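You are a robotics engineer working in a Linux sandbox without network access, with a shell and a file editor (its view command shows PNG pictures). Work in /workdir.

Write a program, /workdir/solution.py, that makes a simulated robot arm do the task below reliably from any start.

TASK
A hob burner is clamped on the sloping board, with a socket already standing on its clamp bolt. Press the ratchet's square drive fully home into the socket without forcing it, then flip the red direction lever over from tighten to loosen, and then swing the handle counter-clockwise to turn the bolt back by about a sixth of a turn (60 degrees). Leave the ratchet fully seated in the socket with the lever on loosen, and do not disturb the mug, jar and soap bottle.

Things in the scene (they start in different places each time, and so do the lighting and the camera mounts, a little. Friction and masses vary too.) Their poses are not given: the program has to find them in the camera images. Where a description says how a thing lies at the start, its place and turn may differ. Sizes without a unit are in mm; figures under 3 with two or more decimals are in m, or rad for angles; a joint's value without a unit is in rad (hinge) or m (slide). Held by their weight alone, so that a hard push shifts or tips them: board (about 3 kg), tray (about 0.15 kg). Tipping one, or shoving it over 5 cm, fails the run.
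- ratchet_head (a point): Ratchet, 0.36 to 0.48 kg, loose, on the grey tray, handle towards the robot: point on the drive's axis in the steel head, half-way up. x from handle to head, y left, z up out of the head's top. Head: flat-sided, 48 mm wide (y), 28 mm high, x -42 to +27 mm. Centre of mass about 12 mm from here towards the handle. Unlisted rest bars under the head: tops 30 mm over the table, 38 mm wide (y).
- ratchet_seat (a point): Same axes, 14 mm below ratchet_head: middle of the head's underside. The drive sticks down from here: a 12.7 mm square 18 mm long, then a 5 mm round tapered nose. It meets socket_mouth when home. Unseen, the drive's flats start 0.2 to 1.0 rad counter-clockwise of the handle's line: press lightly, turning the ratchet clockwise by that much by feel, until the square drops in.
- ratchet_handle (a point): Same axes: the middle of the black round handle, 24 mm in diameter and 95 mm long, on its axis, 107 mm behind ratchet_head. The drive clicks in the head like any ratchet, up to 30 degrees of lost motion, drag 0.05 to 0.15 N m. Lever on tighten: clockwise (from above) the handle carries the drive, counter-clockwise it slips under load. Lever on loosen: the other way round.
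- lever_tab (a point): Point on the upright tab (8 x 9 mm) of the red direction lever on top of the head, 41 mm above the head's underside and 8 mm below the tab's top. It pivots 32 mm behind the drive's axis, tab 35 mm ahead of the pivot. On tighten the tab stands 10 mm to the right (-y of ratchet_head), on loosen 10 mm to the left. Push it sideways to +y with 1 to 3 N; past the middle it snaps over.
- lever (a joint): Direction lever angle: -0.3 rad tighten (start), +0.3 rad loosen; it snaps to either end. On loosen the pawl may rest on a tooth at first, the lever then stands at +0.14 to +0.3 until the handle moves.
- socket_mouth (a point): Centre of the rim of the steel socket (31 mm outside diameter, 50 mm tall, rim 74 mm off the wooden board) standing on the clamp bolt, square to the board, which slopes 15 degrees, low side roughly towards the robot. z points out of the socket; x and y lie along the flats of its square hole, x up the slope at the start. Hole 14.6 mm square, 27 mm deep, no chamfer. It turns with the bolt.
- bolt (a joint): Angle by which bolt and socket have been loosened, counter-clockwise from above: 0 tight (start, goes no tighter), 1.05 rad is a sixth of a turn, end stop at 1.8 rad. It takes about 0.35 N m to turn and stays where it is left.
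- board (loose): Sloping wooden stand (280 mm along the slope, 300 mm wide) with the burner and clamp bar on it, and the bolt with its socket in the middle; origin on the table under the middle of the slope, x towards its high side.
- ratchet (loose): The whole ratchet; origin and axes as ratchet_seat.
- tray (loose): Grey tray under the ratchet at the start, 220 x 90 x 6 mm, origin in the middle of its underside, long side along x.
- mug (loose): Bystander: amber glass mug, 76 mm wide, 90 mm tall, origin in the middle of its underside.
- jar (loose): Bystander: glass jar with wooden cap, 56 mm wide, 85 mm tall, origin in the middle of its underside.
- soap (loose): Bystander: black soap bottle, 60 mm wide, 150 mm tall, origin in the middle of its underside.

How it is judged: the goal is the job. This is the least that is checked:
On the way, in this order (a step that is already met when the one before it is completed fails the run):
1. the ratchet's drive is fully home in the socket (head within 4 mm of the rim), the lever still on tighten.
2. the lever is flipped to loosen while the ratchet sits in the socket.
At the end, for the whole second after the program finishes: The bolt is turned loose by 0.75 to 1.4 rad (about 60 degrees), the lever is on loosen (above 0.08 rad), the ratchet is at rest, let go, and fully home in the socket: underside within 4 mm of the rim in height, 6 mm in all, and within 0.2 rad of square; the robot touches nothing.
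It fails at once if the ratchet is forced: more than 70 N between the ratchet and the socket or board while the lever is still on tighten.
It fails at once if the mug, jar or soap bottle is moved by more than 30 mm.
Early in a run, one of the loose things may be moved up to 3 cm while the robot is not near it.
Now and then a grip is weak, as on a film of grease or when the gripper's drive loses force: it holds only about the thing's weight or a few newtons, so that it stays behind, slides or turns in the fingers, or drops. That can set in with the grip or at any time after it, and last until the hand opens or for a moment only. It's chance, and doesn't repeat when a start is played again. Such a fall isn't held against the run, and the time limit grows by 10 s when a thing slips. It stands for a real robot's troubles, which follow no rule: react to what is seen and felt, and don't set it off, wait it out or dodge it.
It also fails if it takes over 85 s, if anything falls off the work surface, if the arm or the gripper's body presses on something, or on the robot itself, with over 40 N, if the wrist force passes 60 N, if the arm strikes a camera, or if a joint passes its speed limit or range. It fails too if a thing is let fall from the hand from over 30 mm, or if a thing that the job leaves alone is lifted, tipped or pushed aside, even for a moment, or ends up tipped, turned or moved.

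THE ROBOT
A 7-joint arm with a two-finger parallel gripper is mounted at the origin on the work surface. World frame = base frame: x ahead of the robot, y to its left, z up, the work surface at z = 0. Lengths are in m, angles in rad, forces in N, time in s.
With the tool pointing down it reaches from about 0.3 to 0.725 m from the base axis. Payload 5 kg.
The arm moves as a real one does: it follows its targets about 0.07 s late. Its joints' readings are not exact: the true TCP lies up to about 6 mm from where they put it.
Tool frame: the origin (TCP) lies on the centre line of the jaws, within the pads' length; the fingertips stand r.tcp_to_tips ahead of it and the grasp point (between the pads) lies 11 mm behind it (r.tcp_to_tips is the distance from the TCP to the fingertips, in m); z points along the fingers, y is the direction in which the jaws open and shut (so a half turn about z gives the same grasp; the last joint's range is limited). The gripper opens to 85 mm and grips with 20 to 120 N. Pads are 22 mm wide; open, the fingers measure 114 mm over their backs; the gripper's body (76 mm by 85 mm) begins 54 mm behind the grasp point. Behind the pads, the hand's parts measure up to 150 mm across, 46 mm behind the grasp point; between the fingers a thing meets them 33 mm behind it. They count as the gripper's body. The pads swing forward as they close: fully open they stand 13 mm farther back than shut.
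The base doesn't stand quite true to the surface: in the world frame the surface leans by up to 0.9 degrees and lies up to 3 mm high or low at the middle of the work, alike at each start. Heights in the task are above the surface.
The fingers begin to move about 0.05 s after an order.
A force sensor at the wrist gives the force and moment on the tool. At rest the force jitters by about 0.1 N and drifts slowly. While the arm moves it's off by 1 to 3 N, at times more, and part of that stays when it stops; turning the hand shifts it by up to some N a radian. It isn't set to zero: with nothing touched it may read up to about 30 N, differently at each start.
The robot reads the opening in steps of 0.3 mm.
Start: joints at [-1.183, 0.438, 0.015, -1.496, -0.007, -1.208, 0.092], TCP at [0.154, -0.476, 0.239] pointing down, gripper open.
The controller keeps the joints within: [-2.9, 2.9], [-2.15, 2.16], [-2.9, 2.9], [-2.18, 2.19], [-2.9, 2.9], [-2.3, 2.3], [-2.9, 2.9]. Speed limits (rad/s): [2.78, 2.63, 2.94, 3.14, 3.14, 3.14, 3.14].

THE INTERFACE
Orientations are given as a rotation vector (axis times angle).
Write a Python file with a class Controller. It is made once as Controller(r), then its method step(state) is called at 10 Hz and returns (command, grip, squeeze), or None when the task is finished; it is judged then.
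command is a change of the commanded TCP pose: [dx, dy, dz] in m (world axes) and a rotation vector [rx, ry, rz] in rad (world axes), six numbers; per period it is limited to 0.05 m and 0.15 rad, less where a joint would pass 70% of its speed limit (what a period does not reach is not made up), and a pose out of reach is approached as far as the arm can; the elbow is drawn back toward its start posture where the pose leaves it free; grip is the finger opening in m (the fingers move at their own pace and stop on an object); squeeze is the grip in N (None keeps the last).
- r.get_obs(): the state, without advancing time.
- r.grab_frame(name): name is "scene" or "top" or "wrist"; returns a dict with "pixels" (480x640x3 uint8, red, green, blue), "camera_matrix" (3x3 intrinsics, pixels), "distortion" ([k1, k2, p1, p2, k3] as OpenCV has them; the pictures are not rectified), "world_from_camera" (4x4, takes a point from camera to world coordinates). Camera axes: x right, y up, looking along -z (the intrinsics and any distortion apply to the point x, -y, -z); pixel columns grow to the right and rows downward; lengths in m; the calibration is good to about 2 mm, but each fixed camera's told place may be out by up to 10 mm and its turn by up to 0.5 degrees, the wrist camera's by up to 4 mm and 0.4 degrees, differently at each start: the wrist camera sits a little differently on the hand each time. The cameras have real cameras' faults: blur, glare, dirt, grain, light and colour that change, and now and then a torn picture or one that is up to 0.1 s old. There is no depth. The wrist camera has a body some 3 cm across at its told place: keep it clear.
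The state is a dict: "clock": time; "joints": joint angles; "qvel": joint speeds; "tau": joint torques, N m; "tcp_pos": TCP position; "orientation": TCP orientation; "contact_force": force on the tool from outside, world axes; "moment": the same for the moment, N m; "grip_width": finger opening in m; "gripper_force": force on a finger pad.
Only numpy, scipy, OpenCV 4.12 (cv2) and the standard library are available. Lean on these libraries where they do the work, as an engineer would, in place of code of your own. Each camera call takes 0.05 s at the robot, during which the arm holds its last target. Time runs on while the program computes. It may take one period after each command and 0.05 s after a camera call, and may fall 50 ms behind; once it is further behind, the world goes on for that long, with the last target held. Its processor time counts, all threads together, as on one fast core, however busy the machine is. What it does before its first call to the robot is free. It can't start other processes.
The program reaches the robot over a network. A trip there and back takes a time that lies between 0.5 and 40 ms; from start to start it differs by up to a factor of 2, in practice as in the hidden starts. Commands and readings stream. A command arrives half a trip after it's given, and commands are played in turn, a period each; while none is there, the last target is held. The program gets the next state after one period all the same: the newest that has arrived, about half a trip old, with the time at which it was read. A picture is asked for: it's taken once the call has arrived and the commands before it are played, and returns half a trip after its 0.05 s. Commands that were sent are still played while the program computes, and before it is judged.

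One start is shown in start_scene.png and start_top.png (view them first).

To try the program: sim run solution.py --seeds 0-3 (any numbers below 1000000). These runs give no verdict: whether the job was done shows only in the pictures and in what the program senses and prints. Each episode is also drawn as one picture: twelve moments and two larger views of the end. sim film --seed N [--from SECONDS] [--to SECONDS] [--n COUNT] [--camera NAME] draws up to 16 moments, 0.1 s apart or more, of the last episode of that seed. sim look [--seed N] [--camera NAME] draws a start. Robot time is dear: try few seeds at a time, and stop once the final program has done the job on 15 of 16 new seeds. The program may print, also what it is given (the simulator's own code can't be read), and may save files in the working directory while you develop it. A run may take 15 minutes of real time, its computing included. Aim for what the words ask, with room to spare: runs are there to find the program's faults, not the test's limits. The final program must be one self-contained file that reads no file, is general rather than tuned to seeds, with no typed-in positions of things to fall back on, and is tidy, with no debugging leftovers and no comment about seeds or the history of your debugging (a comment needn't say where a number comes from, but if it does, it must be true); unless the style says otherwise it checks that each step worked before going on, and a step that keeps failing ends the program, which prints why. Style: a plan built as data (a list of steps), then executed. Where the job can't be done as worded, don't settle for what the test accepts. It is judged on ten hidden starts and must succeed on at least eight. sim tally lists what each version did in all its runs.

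View /workdir/start_scene.png

View /workdir/start_top.png

```bash
cd /workdir; ls -la; sim --help; for c in run film look tally; do sim $c --help; done; nproc; python3 -c "import cv2,scipy,matplotlib;print(1)"
```

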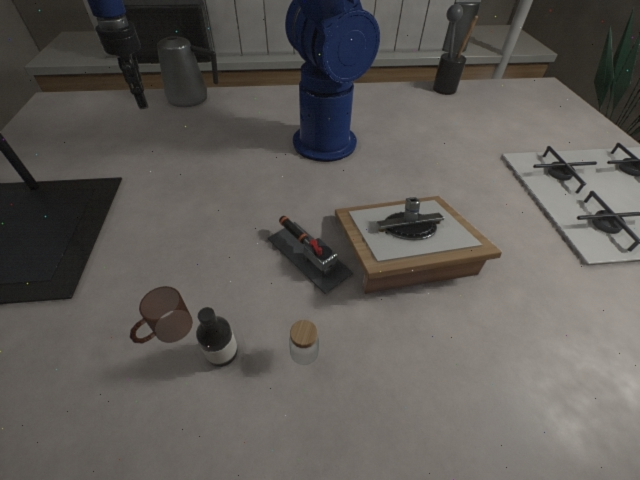

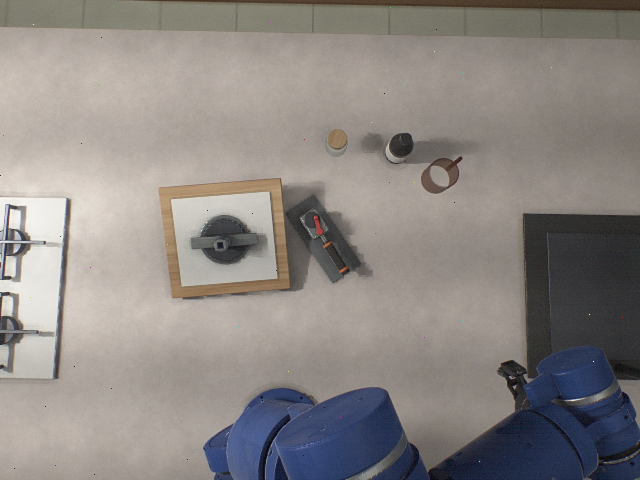

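```text
total 764
drwxr-xr-x  3 agent agent   4096 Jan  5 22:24 .
drwxr-xr-x 23 root  root    4096 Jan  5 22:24 ..
drwxr-xr-x  2 agent agent   4096 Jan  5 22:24 pics
-rw-r--r--  1 agent agent 322396 Jan  1  1970 start_scene.png
-rw-r--r--  1 agent agent 445808 Jan  1  1970 start_top.png
usage: sim [-h] {run,look,film,tally} ...

positional arguments:
  {run,look,film,tally}

options:
  -h, --help            show this help message and exit
usage: sim run [-h] [--seeds SEEDS] [--film] program

positional arguments:
  program

options:
  -h, --help     show this help message and exit
  --seeds SEEDS
  --film
usage: sim film [-h] [--seed SEED] [--from START] [--to STOP] [--n N]
                [--camera CAMERA]

options:
  -h, --help       show this help message and exit
  --seed SEED
  --from START
  --to STOP
  --n N
  --camera CAMERA
usage: sim look [-h] [--seed SEED] [--camera CAMERA]

options:
  -h, --help       show this help message and exit
  --seed SEED
  --camera CAMERA
usage: sim tally [-h] [program]

positional arguments:
  program

options:
  -h, --help  show this help message and exit
4
Traceback (most recent call last):
  File "<string>", line 1, in <module>
    import cv2,scipy,matplotlib;print(1)
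    ^^^^^^^^^^^^^^^^^^^^^^^^^^^
ModuleNotFoundError: No module named 'matplotlib'
```

```bash
cd /workdir; for s in 0 1 2 3 4 5 6 7 8 9 10 11; do sim look --seed $s --camera top; done; sim look --seed 0 --camera wrist; ls pics; python3 -c "import cv2,scipy;print(cv2.__version__)"
```

```text
picture: /workdir/pics/look_1.png
picture: /workdir/pics/look_2.png
picture: /workdir/pics/look_3.png
picture: /workdir/pics/look_4.png
picture: /workdir/pics/look_5.png
picture: /workdir/pics/look_6.png
picture: /workdir/pics/look_7.png
picture: /workdir/pics/look_8.png
picture: /workdir/pics/look_9.png
picture: /workdir/pics/look_10.png
picture: /workdir/pics/look_11.png
picture: /workdir/pics/look_12.png
picture: /workdir/pics/look_13.png
look_1.png
look_10.png
look_11.png
look_12.png
look_13.png
look_2.png
look_3.png
look_4.png
look_5.png
look_6.png
look_7.png
look_8.png
look_9.png
4.12.0
```

```bash
cd /workdir; python3 -c "
import cv2,numpy as np
I=[cv2.imread(f'pics/look_{i}.png') for i in range(1,13)]
print(I[0].shape)
cv2.imwrite('m.png',np.vstack([np.hstack(I[i:i+3]) for i in range(0,12,3)]))"
```

View /workdir/m.png

View /workdir/pics/look_13.png

```text
(480, 640, 3)
```

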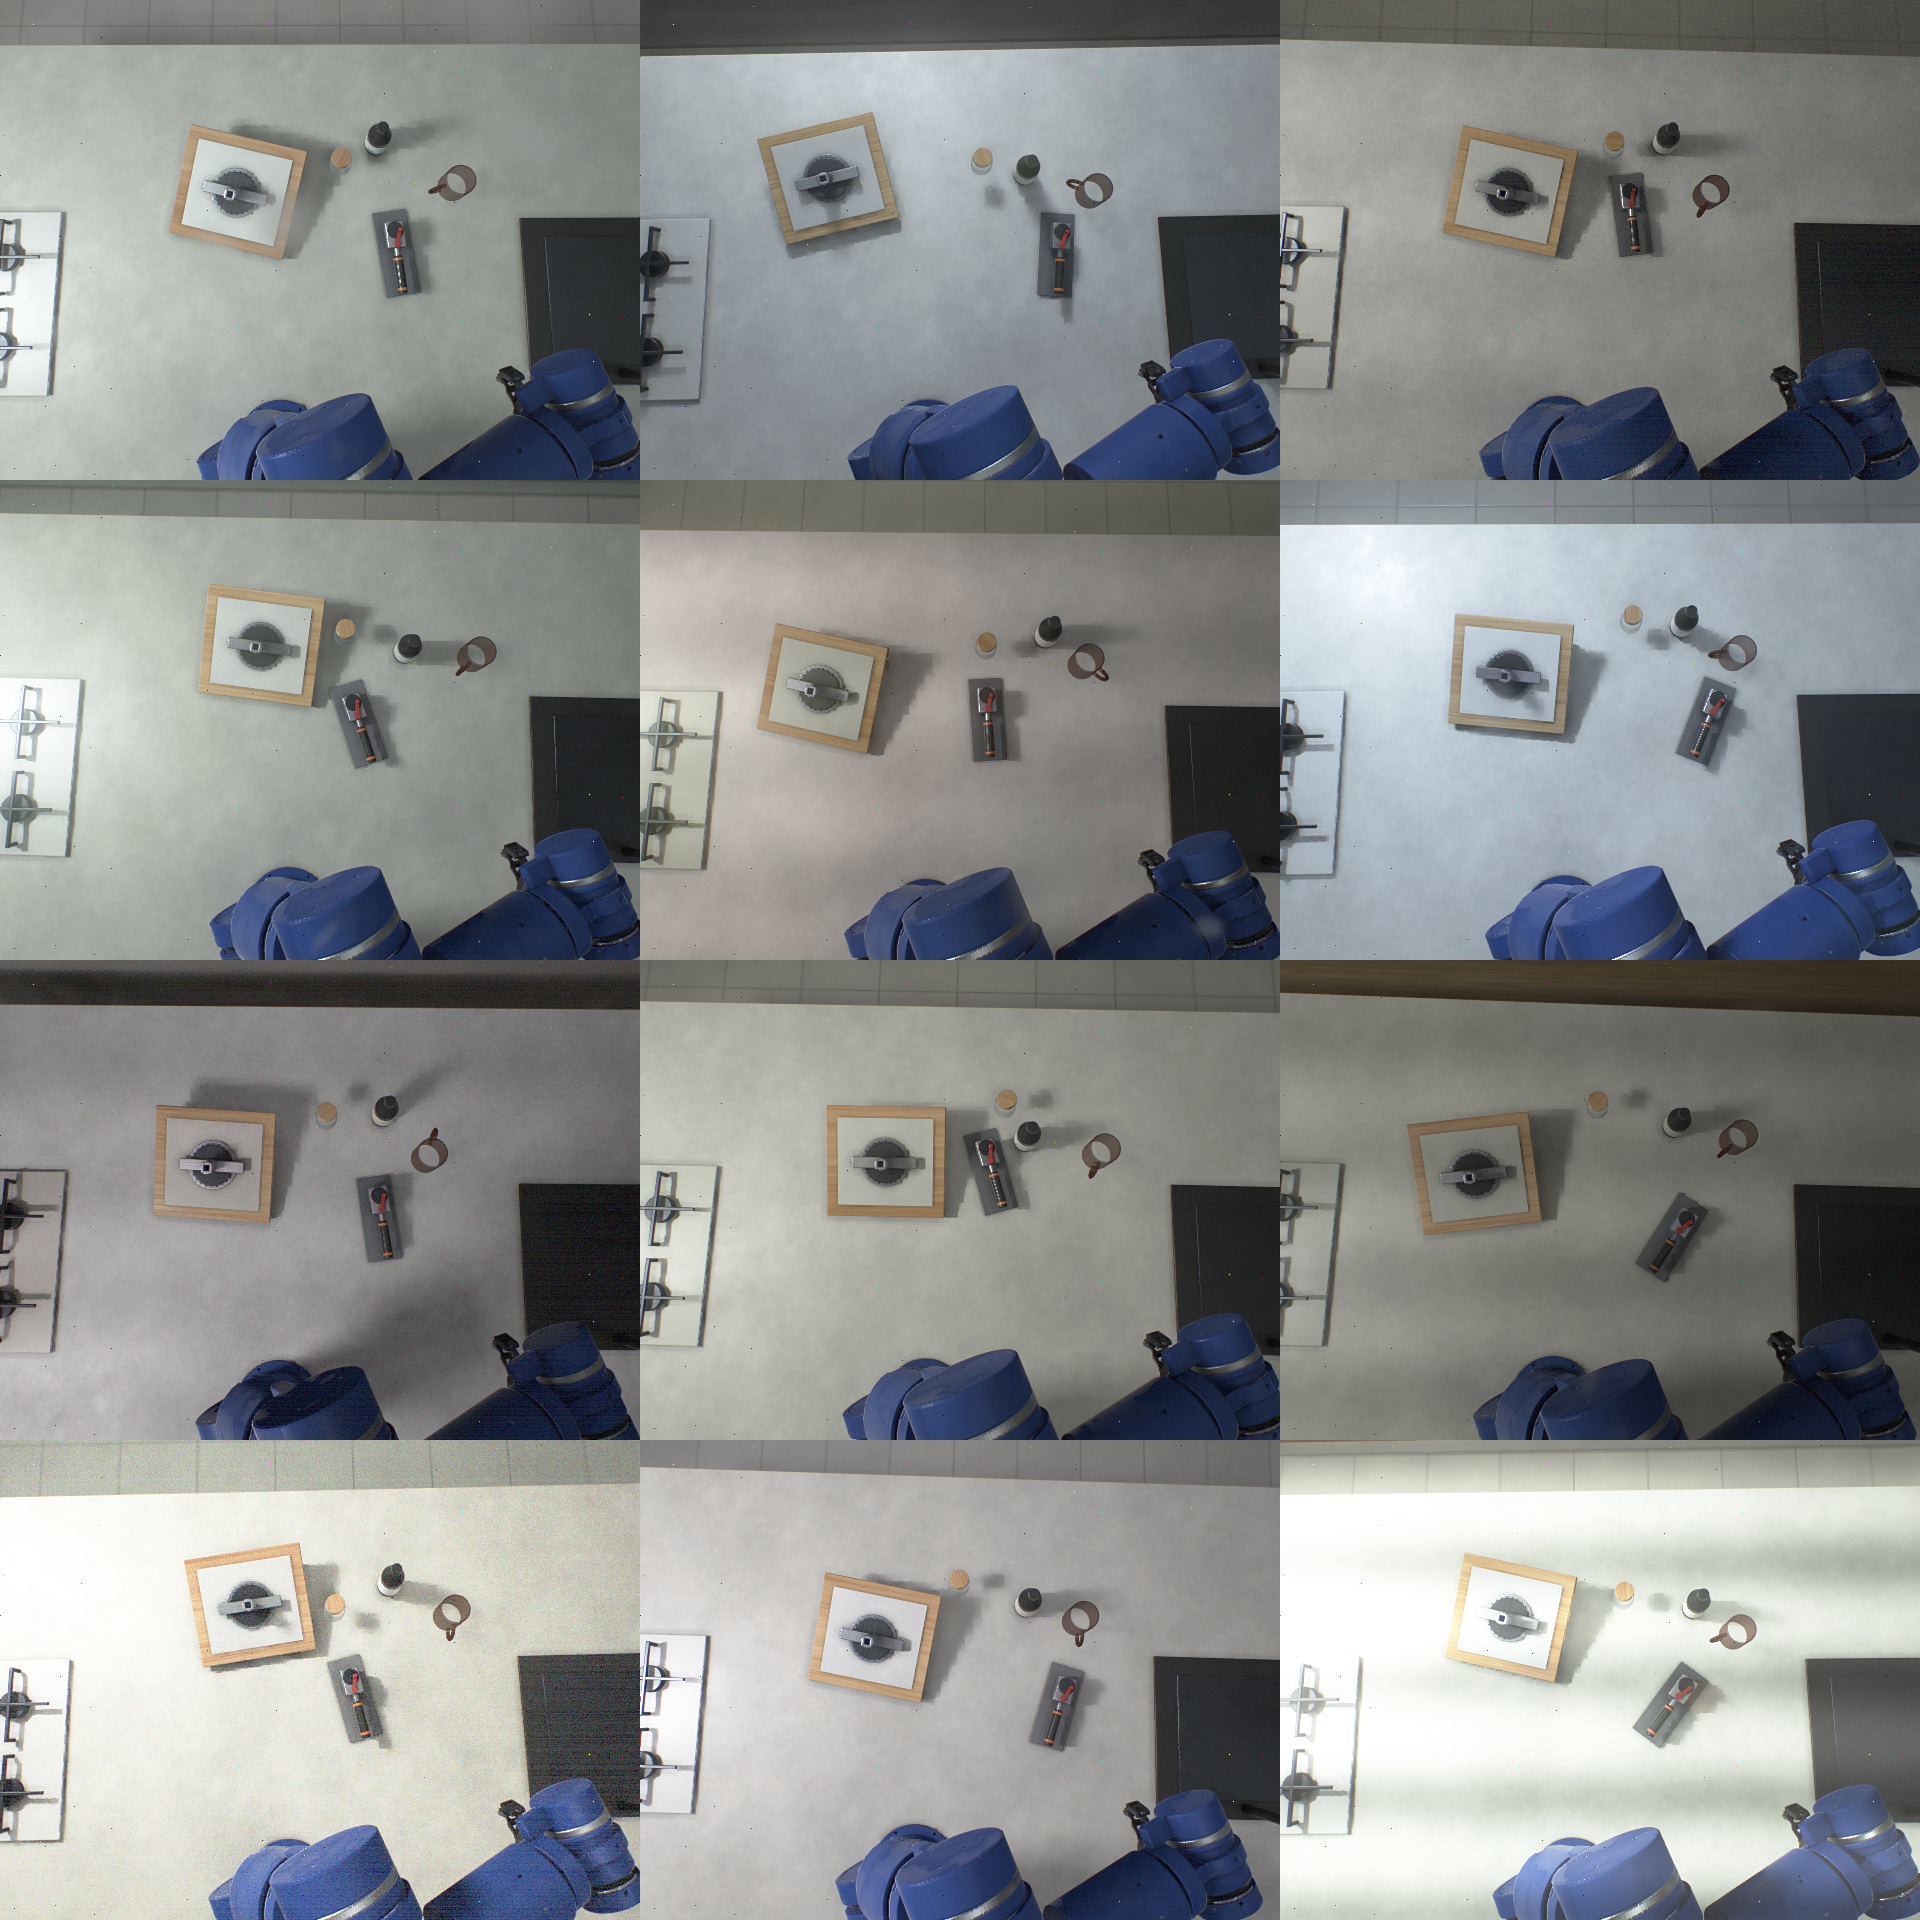

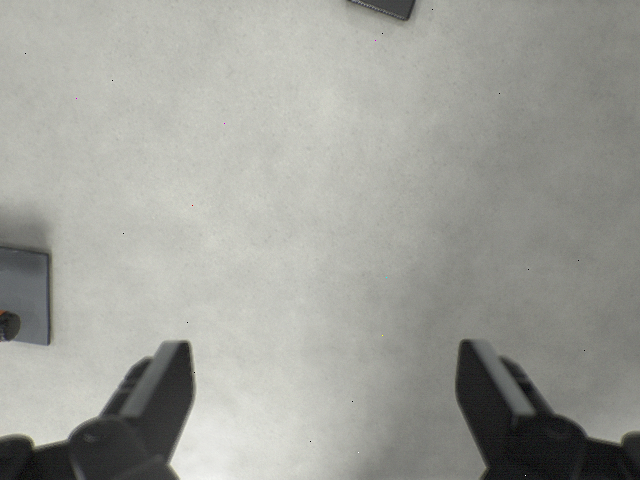

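```bash
cd /workdir; mkdir -p dev data; cat > dev/p0.py <<'E'
import numpy as np, pickle, time
from scipy.spatial.transform import Rotation as Rot
class Controller:
    def __init__(s,r): s.r=r
    def step(s,st):
        np.set_printoptions(precision=4,suppress=True)
        print(st, s.r.tcp_to_tips)
        D={n:s.r.grab_frame(n) for n in('top','scene','wrist')}
        for n,f in D.items(): print(n,{k:v for k,v in f.items() if k!='pixels'})
        T=np.eye(4);T[:3,:3]=Rot.from_rotvec(st['orientation']).as_matrix();T[:3,3]=st['tcp_pos']
        print(T);print(np.linalg.inv(T)@D['wrist']['world_from_camera'])
        pickle.dump(D,open('data/p0.pkl','wb'))
        return None
E
sim run dev/p0.py --seeds 0; ls data
```

```text
seed 0: ran (1.48 s)
  peaks (forces smoothed over 0.04 s; joint_speed as a share of its limit): {'wrist_N': 0.02, 'joint_speed': 0.0}
  printed:
    {'clock': 0.0, 'joints': array([-1.1827,  0.4381,  0.0151, -1.4968, -0.0067, -1.208 ,  0.0917]), 'qvel': array([-0.002 , -0.001 , -0.0019, -0.0002,  0.0008,  0.0031,  0.0004]), 'tau': array([ -0.0876, -51.3745,  -3.1758,  19.0763,  -1.0801,   0.0472,
             0.0077]), 'tcp_pos': array([ 0.1538, -0.4754,  0.2388]), 'orientation': array([-2.5398,  1.8477,  0.0017]), 'contact_force': array([ 2.9113,  5.6066, -9.3917]), 'moment': array([ 0.1859, -0.0077,  0.0517]), 'gripper_force': 0.0, 'grip_width': 0.08544600000000001} 0.008
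    top {'camera_matrix': array([[489.59,   0.  , 316.41],
           [  0.  , 489.59, 217.19],
           [  0.  ,   0.  ,   1.  ]]), 'distortion': array([0., 0., 0., 0., 0.]), 'world_from_camera': array([[-0.0102,  0.9899, -0.1416,  0.388 ],
           [-0.9999, -0.0115, -0.0086, -0.1013],
           [-0.0102,  0.1415,  0.9899,  1.2679],
           [ 0.    ,  0.    ,  0.    ,  1.    ]])}
    scene {'camera_matrix': array([[350.0733,   0.    , 318.3   ],
           [  0.    , 350.0733, 240.2133],
           [  0.    ,   0.    ,   1.    ]]), 'distortion': array([0., 0., 0., 0., 0.]), 'world_from_camera': array([[ 0.1182, -0.7527,  0.6476,  1.0223],
           [ 0.9928,  0.0776, -0.091 , -0.1451],
           [ 0.0182,  0.6538,  0.7565,  0.663 ],
           [ 0.    ,  0.    ,  0.    ,  1.    ]])}
    wrist {'camera_matrix': array([[461.42,   0.  , 320.74],
           [  0.  , 461.4 , 245.12],
           [  0.  ,   0.  ,   1.  ]]), 'distortion': array([ 0.0055, -0.0467, -0.0002, -0.0003,  0.0321]), 'world_from_camera': array([[-0.9516,  0.292 ,  0.096 ,  0.1785],
           [-0.3074, -0.9028, -0.3007, -0.5531],
           [-0.0011, -0.3157,  0.9489,  0.3745],
           [ 0.    ,  0.    ,  0.    ,  1.    ]])}
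    [[ 0.3078 -0.9514 -0.0004  0.1538]
     [-0.9514 -0.3078  0.0012 -0.4754]
     [-0.0013 -0.     -1.      0.2388]
     [ 0.      0.      0.      1.    ]]
    [[-0.0005  0.9493  0.3144  0.0814]
     [ 1.      0.0001  0.0012  0.0005]
     [ 0.0011  0.3144 -0.9493 -0.1359]
     [ 0.      0.      0.      1.    ]]
1 run
p0.pkl
```

```bash
cd /workdir; cat > dev/t1.py <<'E'
import cv2,numpy as np
out=[];out2=[]
C=[(398,250),(416,255),(352,215),(360,243),(348,240),(426,240),(382,258),(352,210),(392,276),(355,260),(417,265),(390,265)]
for i in range(1,13):
    im=cv2.imread(f'pics/look_{i}.png')
    f=cv2.GaussianBlur(cv2.medianBlur(im,3).astype(np.float32),(0,0),0.7)+8
    f/=np.median(f[60:380,100:520].reshape(-1,3),0)
    L=np.log(f)
    rg=L[...,2]-L[...,1]; gb=L[...,1]-L[...,0]
    v=np.dstack([rg*0,gb*500,rg*300]).clip(0,255).astype(np.uint8)
    out.append(v[80:340,100:520])
    x,y=C[i-1]; out2.append(cv2.resize(im[y-50:y+50,x-40:x+40],None,fx=4,fy=4,interpolation=cv2.INTER_CUBIC))
cv2.imwrite('m.png',np.vstack([np.hstack(out[i:i+4]) for i in range(0,12,4)]))
cv2.imwrite('m2.png',np.vstack([np.hstack(out2[i:i+6]) for i in range(0,12,6)]))
E
python3 dev/t1.py
```

View /workdir/m.png

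View /workdir/m2.png

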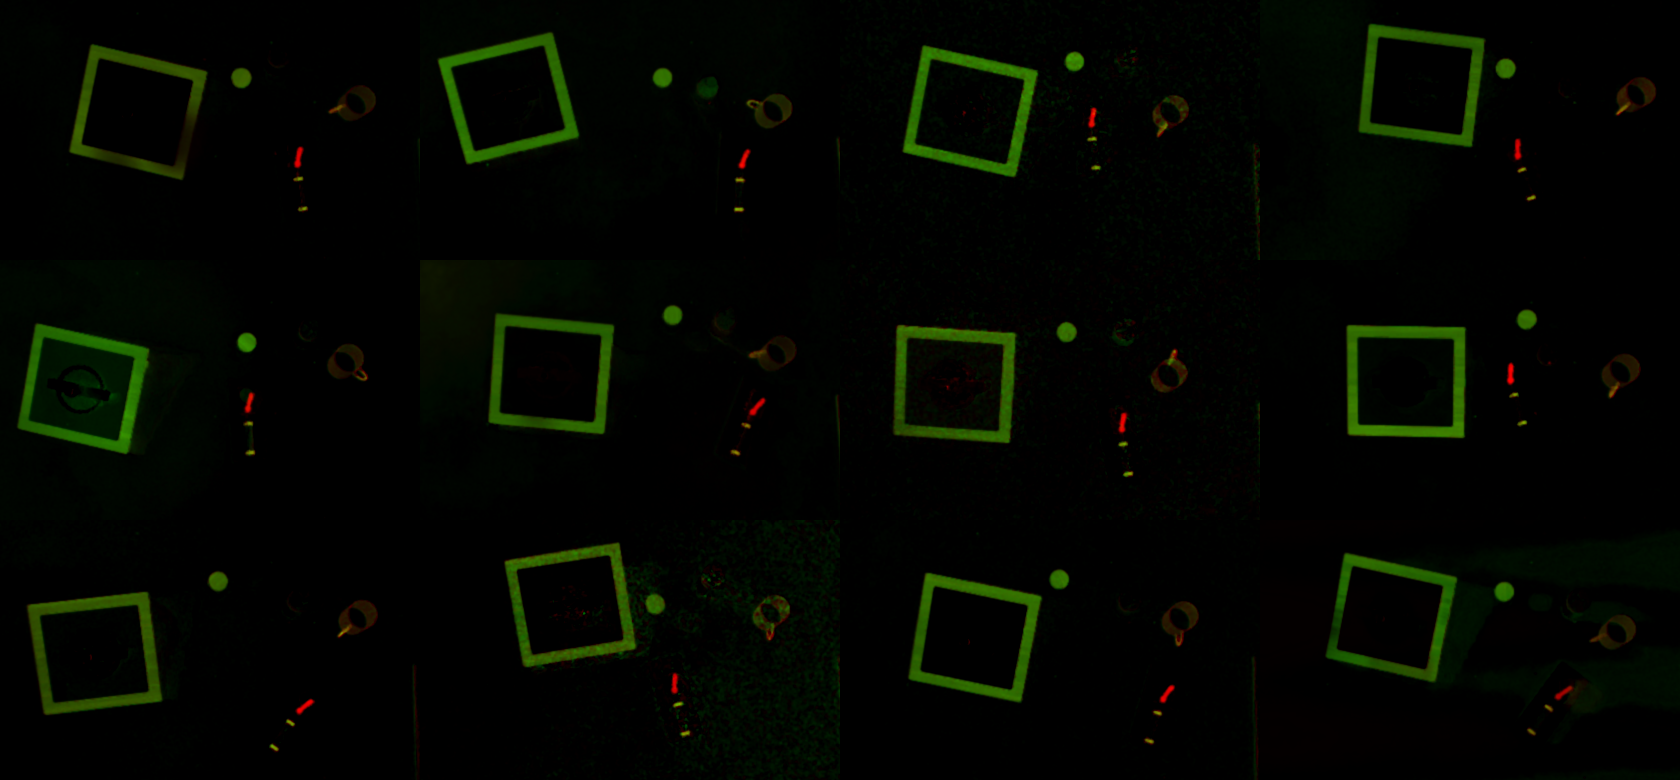

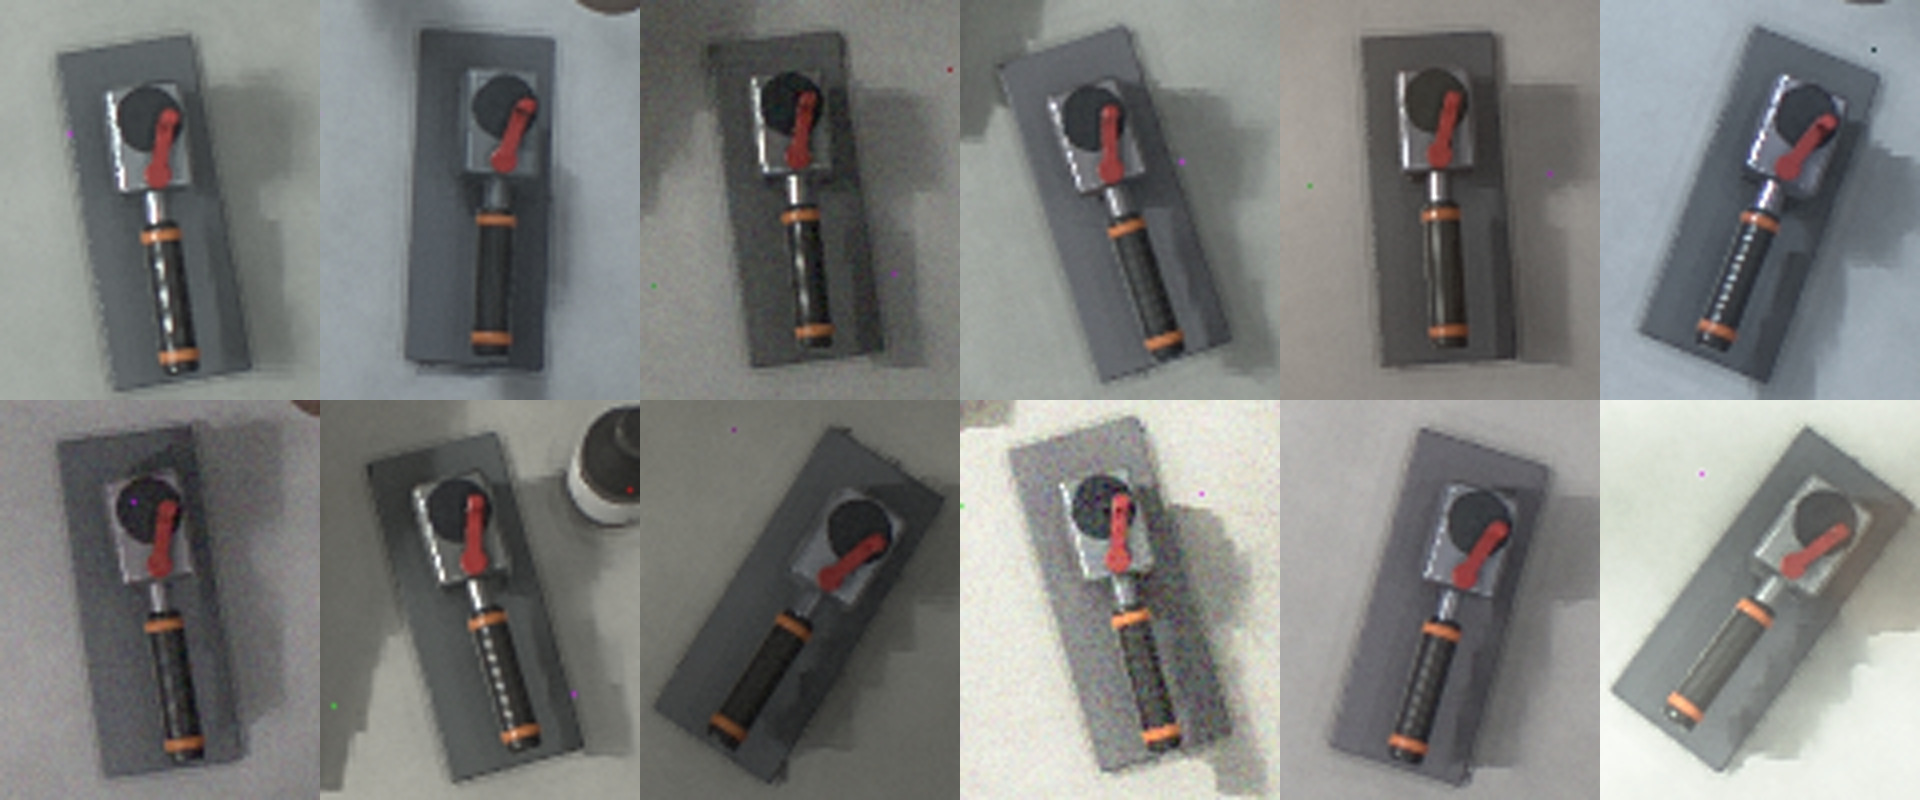

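```bash
cd /workdir; cat > dev/base.py <<'E'
import numpy as np, cv2, pickle, time
from scipy.spatial.transform import Rotation as Rot
from scipy.optimize import least_squares
np.set_printoptions(precision=4,suppress=True,linewidth=200)
def pose(p=(0,0,0),rv=(0,0,0)):
    T=np.eye(4);T[:3,:3]=cv2.Rodrigues(np.array(rv,float))[0];T[:3,3]=p;return T
inv=np.linalg.inv
def ap(T,P): return np.asarray(P)@T[:3,:3].T+T[:3,3]
FLIP=np.diag([1.,-1,-1,1])
def proj(f,P):
    c=ap(FLIP@inv(f['world_from_camera']),P).reshape(-1,3)
    return cv2.projectPoints(c,np.zeros(3),np.zeros(3),f['camera_matrix'],f['distortion'])[0][:,0]
def ray(f,uv):
    n=cv2.undistortPoints(np.array(uv,float).reshape(-1,1,2),f['camera_matrix'],f['distortion'])[:,0]
    T=f['world_from_camera']@FLIP
    return T[:3,3],np.c_[n,np.ones(len(n))]@T[:3,:3].T
def onz(f,uv,z):
    o,d=ray(f,uv);return o+d*((z-o[2])/d[:,2:])
def chroma(px):
    f=cv2.GaussianBlur(cv2.medianBlur(px,3).astype(np.float32),(0,0),0.7)+8
    L=np.log(f);rg=L[...,0]-L[...,1];gb=L[...,1]-L[...,2]
    return rg-np.median(rg[::4,::4]),gb-np.median(gb[::4,::4])
def boardT(q): return pose(q[:3],(0,0,q[3]))@pose(rv=(0,-np.radians(15),0))
def board(f):
    rg,gb=chroma(f['pixels'])
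    m=((rg+gb>0.22)&(gb>0.06)).astype(np.uint8)
    best=None
    for c in cv2.findContours(m,cv2.RETR_EXTERNAL,cv2.CHAIN_APPROX_NONE)[0]:
        h=cv2.convexHull(c)
        if not 8000<cv2.contourArea(h)<20000: continue
        q=cv2.approxPolyN(h,4).reshape(4,2).astype(float)
        W=onz(f,q,.07);c0=W.mean(0);o=np.argsort(np.arctan2(*(W-c0)[:,1::-1].T));q=q[o]
        M=np.array([[-.14,-.15,0],[.14,-.15,0],[.14,.15,0],[-.14,.15,0]])
        s=least_squares(lambda x:(proj(f,ap(boardT([x[0],x[1],.06,x[2]]),M))-q).ravel(),[*c0[:2],0])
        if best is None or s.cost<best.cost:best=s
    x=best.x
    return boardT([x[0],x[1],.06,x[2]]),best
def ratchet(f):
    rg,gb=chroma(f['pixels'])
    def bl(m,z):
        n,l,s,c=cv2.connectedComponentsWithStats(m.astype(np.uint8))
        return [onz(f,c[i],z)[0] for i in range(1,n) if 8<s[i,4]<300]
    R=bl((rg>.5)&(gb<.15),.064);O=bl((rg>.25)&(gb>.18),.052)
    best=(9,)
    for r in R:
        for a in O:
            for b in O:
                e=abs(np.linalg.norm(r-a)-.052)+abs(np.linalg.norm(b-a)-.076)+abs(np.linalg.norm(r-b)-.128)
                if e<best[0]:best=(e,a,b)
    e,a,b=best;d=(a-b)/np.linalg.norm(a-b);p=(a+b)/2+.107*d
    return pose((p[0],p[1],.03),(0,0,np.arctan2(d[1],d[0]))),e
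E
cat > dev/t2.py <<'E'
from base import *
D=pickle.load(open('data/p0.pkl','rb'));f=D['top']
B,s=board(f);print(B,s.fun);print(ratchet(f))
im=D['scene']['pixels'][...,::-1].copy()
M=np.array([[-.14,-.15,0],[.14,-.15,0],[.14,.15,0],[-.14,.15,0],[0,0,.074]])
for u in proj(D['scene'],ap(B,M)):cv2.circle(im,tuple(u.astype(int)),2,(0,255,0))
cv2.imwrite('m.png',im)
E
python3 dev/t2.py
```

View /workdir/m.png

```text
[[ 0.9658  0.0159 -0.2588  0.6513]
 [-0.0154  0.9999  0.0041  0.1021]
 [ 0.2588  0.      0.9659  0.06  ]
 [ 0.      0.      0.      1.    ]] [  2.0888  41.6266  -8.0622 -23.7074 -11.4399   2.0275  17.9275 -19.9218]
(array([[ 0.9921, -0.1254,  0.    ,  0.5265],
       [ 0.1254,  0.9921,  0.    , -0.2858],
       [ 0.    ,  0.    ,  1.    ,  0.03  ],
       [ 0.    ,  0.    ,  0.    ,  1.    ]]), np.float64(0.005609959263047748))
```

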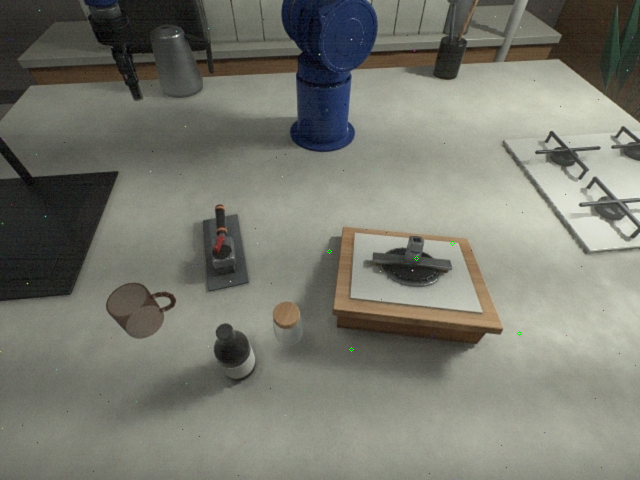

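```bash
cd /workdir; cat >> dev/base.py <<'E'
def rect(x0,x1,y0,y1,z,n=12):
    c=np.array([[x0,y0,z],[x1,y0,z],[x1,y1,z],[x0,y1,z]]);P=[];N=[]
    for a,b in zip(c,np.roll(c,-1,0)):
        t=np.linspace(.1,.9,n)[:,None];P.append(a+t*(b-a));d=(b-a)/np.linalg.norm(b-a);N.append(np.tile(d,(n,1)))
    return np.vstack(P),np.vstack(N)
def edges(f,img,P,Tn,reach):
    u=proj(f,P);t=proj(f,P+1e-4*Tn)-u;t/=np.linalg.norm(t,axis=1)[:,None];n=np.c_[-t[:,1],t[:,0]]
    s=np.arange(-reach-1,reach+1.01,.5);g=(u[:,None]+s[None,:,None]*n[:,None]).astype(np.float32)
    v=cv2.remap(img,g[...,0],g[...,1],cv2.INTER_LINEAR,borderMode=cv2.BORDER_REPLICATE)
    d=v[:,:-4]-v[:,4:];k=d.argmax(1)
    return u+s[2:-2][k][:,None]*n,n
def board(f,h=.085,free=False):
    rg,gb=chroma(f['pixels']);w=(rg+gb)
    xs=np.arange(.15,.95,.005);ys=np.arange(-.6,.6,.005)
    G=np.stack(np.meshgrid(xs,ys,[h],indexing='ij'),-1).reshape(-1,3)
    u=proj(f,G).reshape(len(xs),len(ys),2).astype(np.float32)
    m=cv2.remap(w.clip(0,.3),u,None,cv2.INTER_LINEAR)
    a,b=np.meshgrid(*[np.arange(-45,46)*.005]*2,indexing='ij');best=(-1,)
    for yaw in np.arange(-.7,.71,.07):
        d=np.maximum(abs(a*np.cos(yaw)+b*np.sin(yaw))-.137,abs(b*np.cos(yaw)-a*np.sin(yaw))-.15)
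        s=cv2.matchTemplate(m,((d<0)&(d>-.03)).astype(np.float32),cv2.TM_CCOEFF_NORMED)
        _,v,_,(j,i)=cv2.minMaxLoc(s)
        if v>best[0]:best=(v,xs[i+45],ys[j+45],yaw)
    q=np.array([best[1],best[2],h,best[3]]);P,Tn=rect(-.14,.14,-.15,.15,0)
    for reach in(6,3):
        T=boardT(q);e,n=edges(f,w,ap(T,P),Tn@T[:3,:3].T,reach)
        s=least_squares(lambda x:np.r_[((proj(f,ap(boardT(x),P))-e)*n).sum(1),(x[2]-h)*(0 if free else 1e4)],q,loss='soft_l1',f_scale=.5);q=s.x
    return boardT(q),(best[0],q,np.median(abs(s.fun)))
E
sed -i 's/B,s=board(f);print(B,s.fun)/B,s=board(f,free=True);print(B,s)/' dev/t2.py; python3 dev/t2.py
```

View /workdir/m.png

```text
[[ 0.9356  0.2486 -0.2507  0.6262]
 [-0.2402  0.9686  0.0644  0.1089]
 [ 0.2588  0.      0.9659  0.0629]
 [ 0.      0.      0.      1.    ]] (0.8854406476020813, array([ 0.6262,  0.1089,  0.0629, -0.2513]), np.float64(0.06343592302275308))
(array([[ 0.9921, -0.1254,  0.    ,  0.5265],
       [ 0.1254,  0.9921,  0.    , -0.2858],
       [ 0.    ,  0.    ,  1.    ,  0.03  ],
       [ 0.    ,  0.    ,  0.    ,  1.    ]]), np.float64(0.005609959263047748))
```

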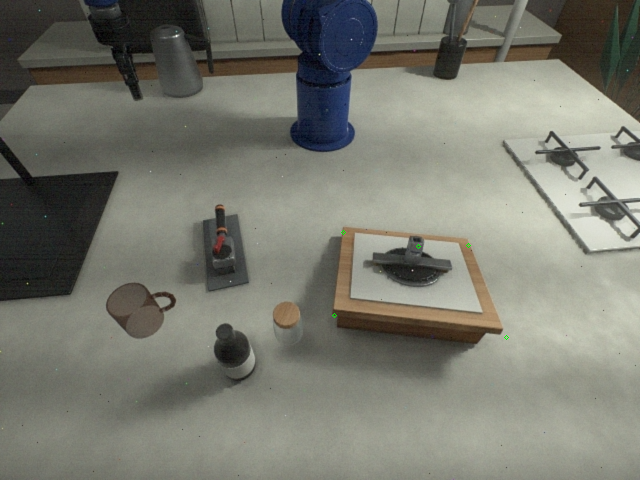

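```bash
cd /workdir; sed -i 's/if 8<s\[i,4\]<300/if 8<s[i,4]<30000/' dev/base.py; cat dev/base.py > dev/p1.py; cat >> dev/p1.py <<'E'
DOWN=pose(rv=(np.pi,0,0))
class Controller:
    def __init__(s,r): s.r=r;s.g=None;s.D={};s.log=[];s.grip=.085
    def step(s,st):
        s.st=st;s.T=pose(st['tcp_pos'],st['orientation'])
        if s.g is None: s.cmd=s.T.copy();s.g=s.run()
        s.log.append((st,s.cmd))
        N=next(s.g,None)
        if N is None:
            pickle.dump((s.D,s.log),open('data/p1_%d.pkl'%(s.D['top']['world_from_camera'][0,3]*1e5),'wb'));return None
        d=np.r_[N[:3,3]-s.cmd[:3,3],Rot.from_matrix(N[:3,:3]@s.cmd[:3,:3].T).as_rotvec()];s.cmd=N
        return d,s.grip,80
    def move(s,T,v=.25,w=.8):
        A=s.cmd;dp=T[:3,3]-A[:3,3];rv=Rot.from_matrix(T[:3,:3]@A[:3,:3].T).as_rotvec()
        n=int(max(np.linalg.norm(dp)/v,np.linalg.norm(rv)/w)*10)+4
        for i in range(1,n+1):
            k=.5-.5*np.cos(np.pi*i/n);N=pose(A[:3,3]+k*dp,k*rv);N[:3,:3]=N[:3,:3]@A[:3,:3];yield N
    def snap(s,name,n=4):
        for i in range(n): yield s.cmd
        f=s.r.grab_frame('wrist');f['T']=s.T;f['st']=s.st;s.D[name]=f
        print(name,round(s.st['clock'],1),(s.T[:3,3]-s.cmd[:3,3])*1e3,s.st['contact_force'],s.st['moment'],s.st['grip_width'],s.st['gripper_force'],s.st['joints'])
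    def run(s):
        f=s.D['top']=s.r.grab_frame('top');s.D['scene']=s.r.grab_frame('scene')
        yield from s.snap('start',1)
        B=board(f,.075)[0];R=ratchet(f)[0];S=B@pose((0,0,.074))
        for i,p in enumerate([(-.04,0,.15),(-.05,0,.06),(0,0,.05),(-.03,.06,.05),(-.03,-.06,.05)]):
            yield from s.move(S@pose(p)@DOWN);yield from s.snap('s%d'%i)
        yield from s.move(S@pose((0,0,.05),(0,0,-1.2))@DOWN);yield from s.snap('s5')
        yield from s.move(S@pose((0,0,.05),(0,0,1.))@DOWN);yield from s.snap('s6')
        yield from s.move(R@pose((-.06,0,.17))@DOWN);yield from s.snap('r0')
        R,e=ratchet(s.D['r0']);print(R,e)
        for i,p in enumerate([(-.06,.06,.1),(-.06,-.06,.1),(-.06,0,.07),(-.01,0,.07),(-.01,0,.014)]):
            if i==3:s.grip=.066
            yield from s.move(R@pose(p)@DOWN,.15);yield from s.snap('r%d'%(i+1))
        s.grip=0.03;yield from s.snap('g0',10)
        yield from s.move(R@pose((-.01,0,.19))@DOWN,.15);yield from s.snap('g1')
        yield from s.move(S@pose((-.065,0,.06))@DOWN);yield from s.snap('g2')
        yield from s.move(S@pose((-.05,0,.045))@DOWN);yield from s.snap('g3')
        s.D['scene2']=s.r.grab_frame('scene')
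E
sim run dev/p1.py --seeds 0; ls data; cat > dev/show.py <<'E'
import sys,pickle,cv2,numpy as np
D,_=pickle.load(open(sys.argv[1],'rb'));ks=sys.argv[2:]
I=[cv2.putText(D[k]['pixels'][...,::-1].copy(),k,(5,20),0,.7,(0,255,0),2) for k in ks]
while len(I)%3:I.append(I[0]*0)
cv2.imwrite('m.png',np.vstack([np.hstack(I[i:i+3]) for i in range(0,len(I),3)]))
E
python3 dev/show.py data/p1_*.pkl s0 s1 s2 s5 r0 r1 r3 r4 r5 g0 g2 g3
```

View /workdir/m.png

```text
seed 0: ran (31.44 s)
  peaks (forces smoothed over 0.04 s; joint_speed as a share of its limit): {'wrist_N': 24.61, 'joint_speed': 0.34}
  printed:
    start 0.2 [ 0.002  -0.0014  0.0008] [ 3.1281  5.6691 -9.5557] [ 0.1907 -0.0109  0.0515] 0.08488200000000001 0.0 [-1.1827  0.4381  0.0151 -1.4968 -0.0067 -1.208   0.0917]
    s0 3.9 [ 0.3081 -1.044   1.1694] [ 1.9705  5.1653 -9.7671] [0.1483 0.2444 0.0603] 0.08488200000000001 0.0 [ 0.1917  0.2757  0.299  -1.6673 -0.3    -1.0294  0.8594]
    s1 5.0 [-1.4864 -1.4268  0.4345] [ 1.5831  4.979  -9.9039] [0.1427 0.2394 0.0625] 0.08488200000000001 0.0 [ 0.3049  0.4232  0.134  -1.7463 -0.3108 -0.7939  0.8748]
    s2 6.1 [ 0.5146 -1.8273  1.0863] [ 1.7138  5.4481 -9.7062] [0.1436 0.2369 0.0561] 0.08488200000000001 0.0 [ 0.2752  0.5192  0.0992 -1.5704 -0.2666 -0.8526  0.7694]
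    s3 7.2 [ 1.21   -2.8319  1.5851] [ 1.4523  5.5972 -9.2541] [0.1526 0.2373 0.06  ] 0.08488200000000001 0.0 [ 0.4335  0.5594  0.0479 -1.5348 -0.2667 -0.8657  0.8851]
    s4 8.4 [-1.3301 -1.8137 -0.2331] [ 1.579   5.3697 -9.353 ] [0.1533 0.2313 0.0607] 0.08488200000000001 0.0 [ 0.3007  0.4554 -0.0384 -1.7187 -0.1676 -0.749   0.6355]
    s5 10.7 [2.0385 1.7424 0.1235] [ 3.5124  5.2796 -8.802 ] [0.2518 0.2207 0.1124] 0.08488200000000001 0.0 [ 0.4866  0.6228 -0.2217 -1.4461 -0.0173 -0.8609  1.7836]
    s6 14.3 [-0.2317 -0.168   1.969 ] [ 1.5463  3.9205 -9.6646] [0.1209 0.1585 0.0101] 0.08488200000000001 0.0 [ 0.2404  0.5049  0.1523 -1.5891 -0.2994 -0.8562 -0.2052]
    r0 16.8 [0.9631 0.6099 0.1383] [ 1.4985  5.1336 -9.5248] [ 0.0714 -0.0315 -0.0102] 0.08488200000000001 0.0 [-0.4898  0.5888  0.0119 -1.3697 -0.0053 -1.182  -0.6059]
    [[ 0.9936 -0.1129  0.      0.5142]
     [ 0.1129  0.9936  0.     -0.292 ]
     [ 0.      0.      1.      0.03  ]
     [ 0.      0.      0.      1.    ]] 0.002672036073083979
    r1 18.3 [ 0.8566 -0.3171  2.027 ] [ 1.9919  4.7766 -9.2609] [ 0.0691 -0.043  -0.0125] 0.08488200000000001 0.0 [-0.3954  0.5828 -0.0164 -1.6142  0.0114 -0.9407 -0.5295]
    r2 20.0 [ 0.6637 -0.1878 -0.2781] [ 1.7197  4.6388 -9.0973] [ 0.0841 -0.034  -0.0096] 0.08488200000000001 0.0 [-0.6216  0.7225  0.0592 -1.3462 -0.0435 -1.0737 -0.6714]
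    r3 21.2 [0.4288 0.554  0.2962] [ 1.7503  4.9326 -9.3707] [ 0.0749 -0.032  -0.003 ] 0.08488200000000001 0.0 [-0.5201  0.6855  0.0286 -1.526  -0.0218 -0.9301 -0.5997]
    r4 22.4 [ 0.4572 -0.4144  0.1279] [ 1.2233  5.129  -9.3653] [ 0.0728 -0.0281 -0.0069] 0.065988 0.0 [-0.492   0.7544  0.0657 -1.3833 -0.0531 -1.0045 -0.5285]
    r5 23.6 [-0.5109  0.1475 -1.1306] [ 1.639   4.9754 -9.2321] [ 0.0789 -0.0402 -0.0051] 0.065988 0.0 [-0.492   0.835   0.0643 -1.4218 -0.0599 -0.8885 -0.5234]
    g0 24.6 [-0.4786 -0.3096  0.382 ] [  1.7591   4.9007 -14.1001] [ 0.0875 -0.0243 -0.007 ] 0.046248000000000004 82.42922186851501 [-0.492   0.8319  0.0644 -1.4231 -0.0613 -0.8884 -0.5224]
    g1 26.6 [ 0.2069 -0.3422  0.7374] [  1.2421   4.9869 -14.3423] [ 0.0867 -0.0186 -0.0052] 0.046248000000000004 82.4847936630249 [-0.5137  0.6214  0.1055 -1.2379 -0.063  -1.2837 -0.5232]
    g2 29.1 [-0.2827 -0.561   0.7649] [  2.0872   5.117  -14.3375] [0.2153 0.4714 0.0617] 0.046248000000000004 82.52475142478943 [ 0.5094  0.4741 -0.1182 -1.7023 -0.1547 -0.766   0.7669]
    g3 30.0 [ 0.1327 -2.7663 -1.9213] [  1.8302   5.265  -14.5214] [0.1985 0.4629 0.0638] 0.046248000000000004 82.53116011619568 [ 0.4742  0.5227 -0.1106 -1.6647 -0.1491 -0.755   0.7407]
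seed 0 drawn, picture: /workdir/pics/film_2_0.png
1 run
p0.pkl
p1_38795.pkl
```

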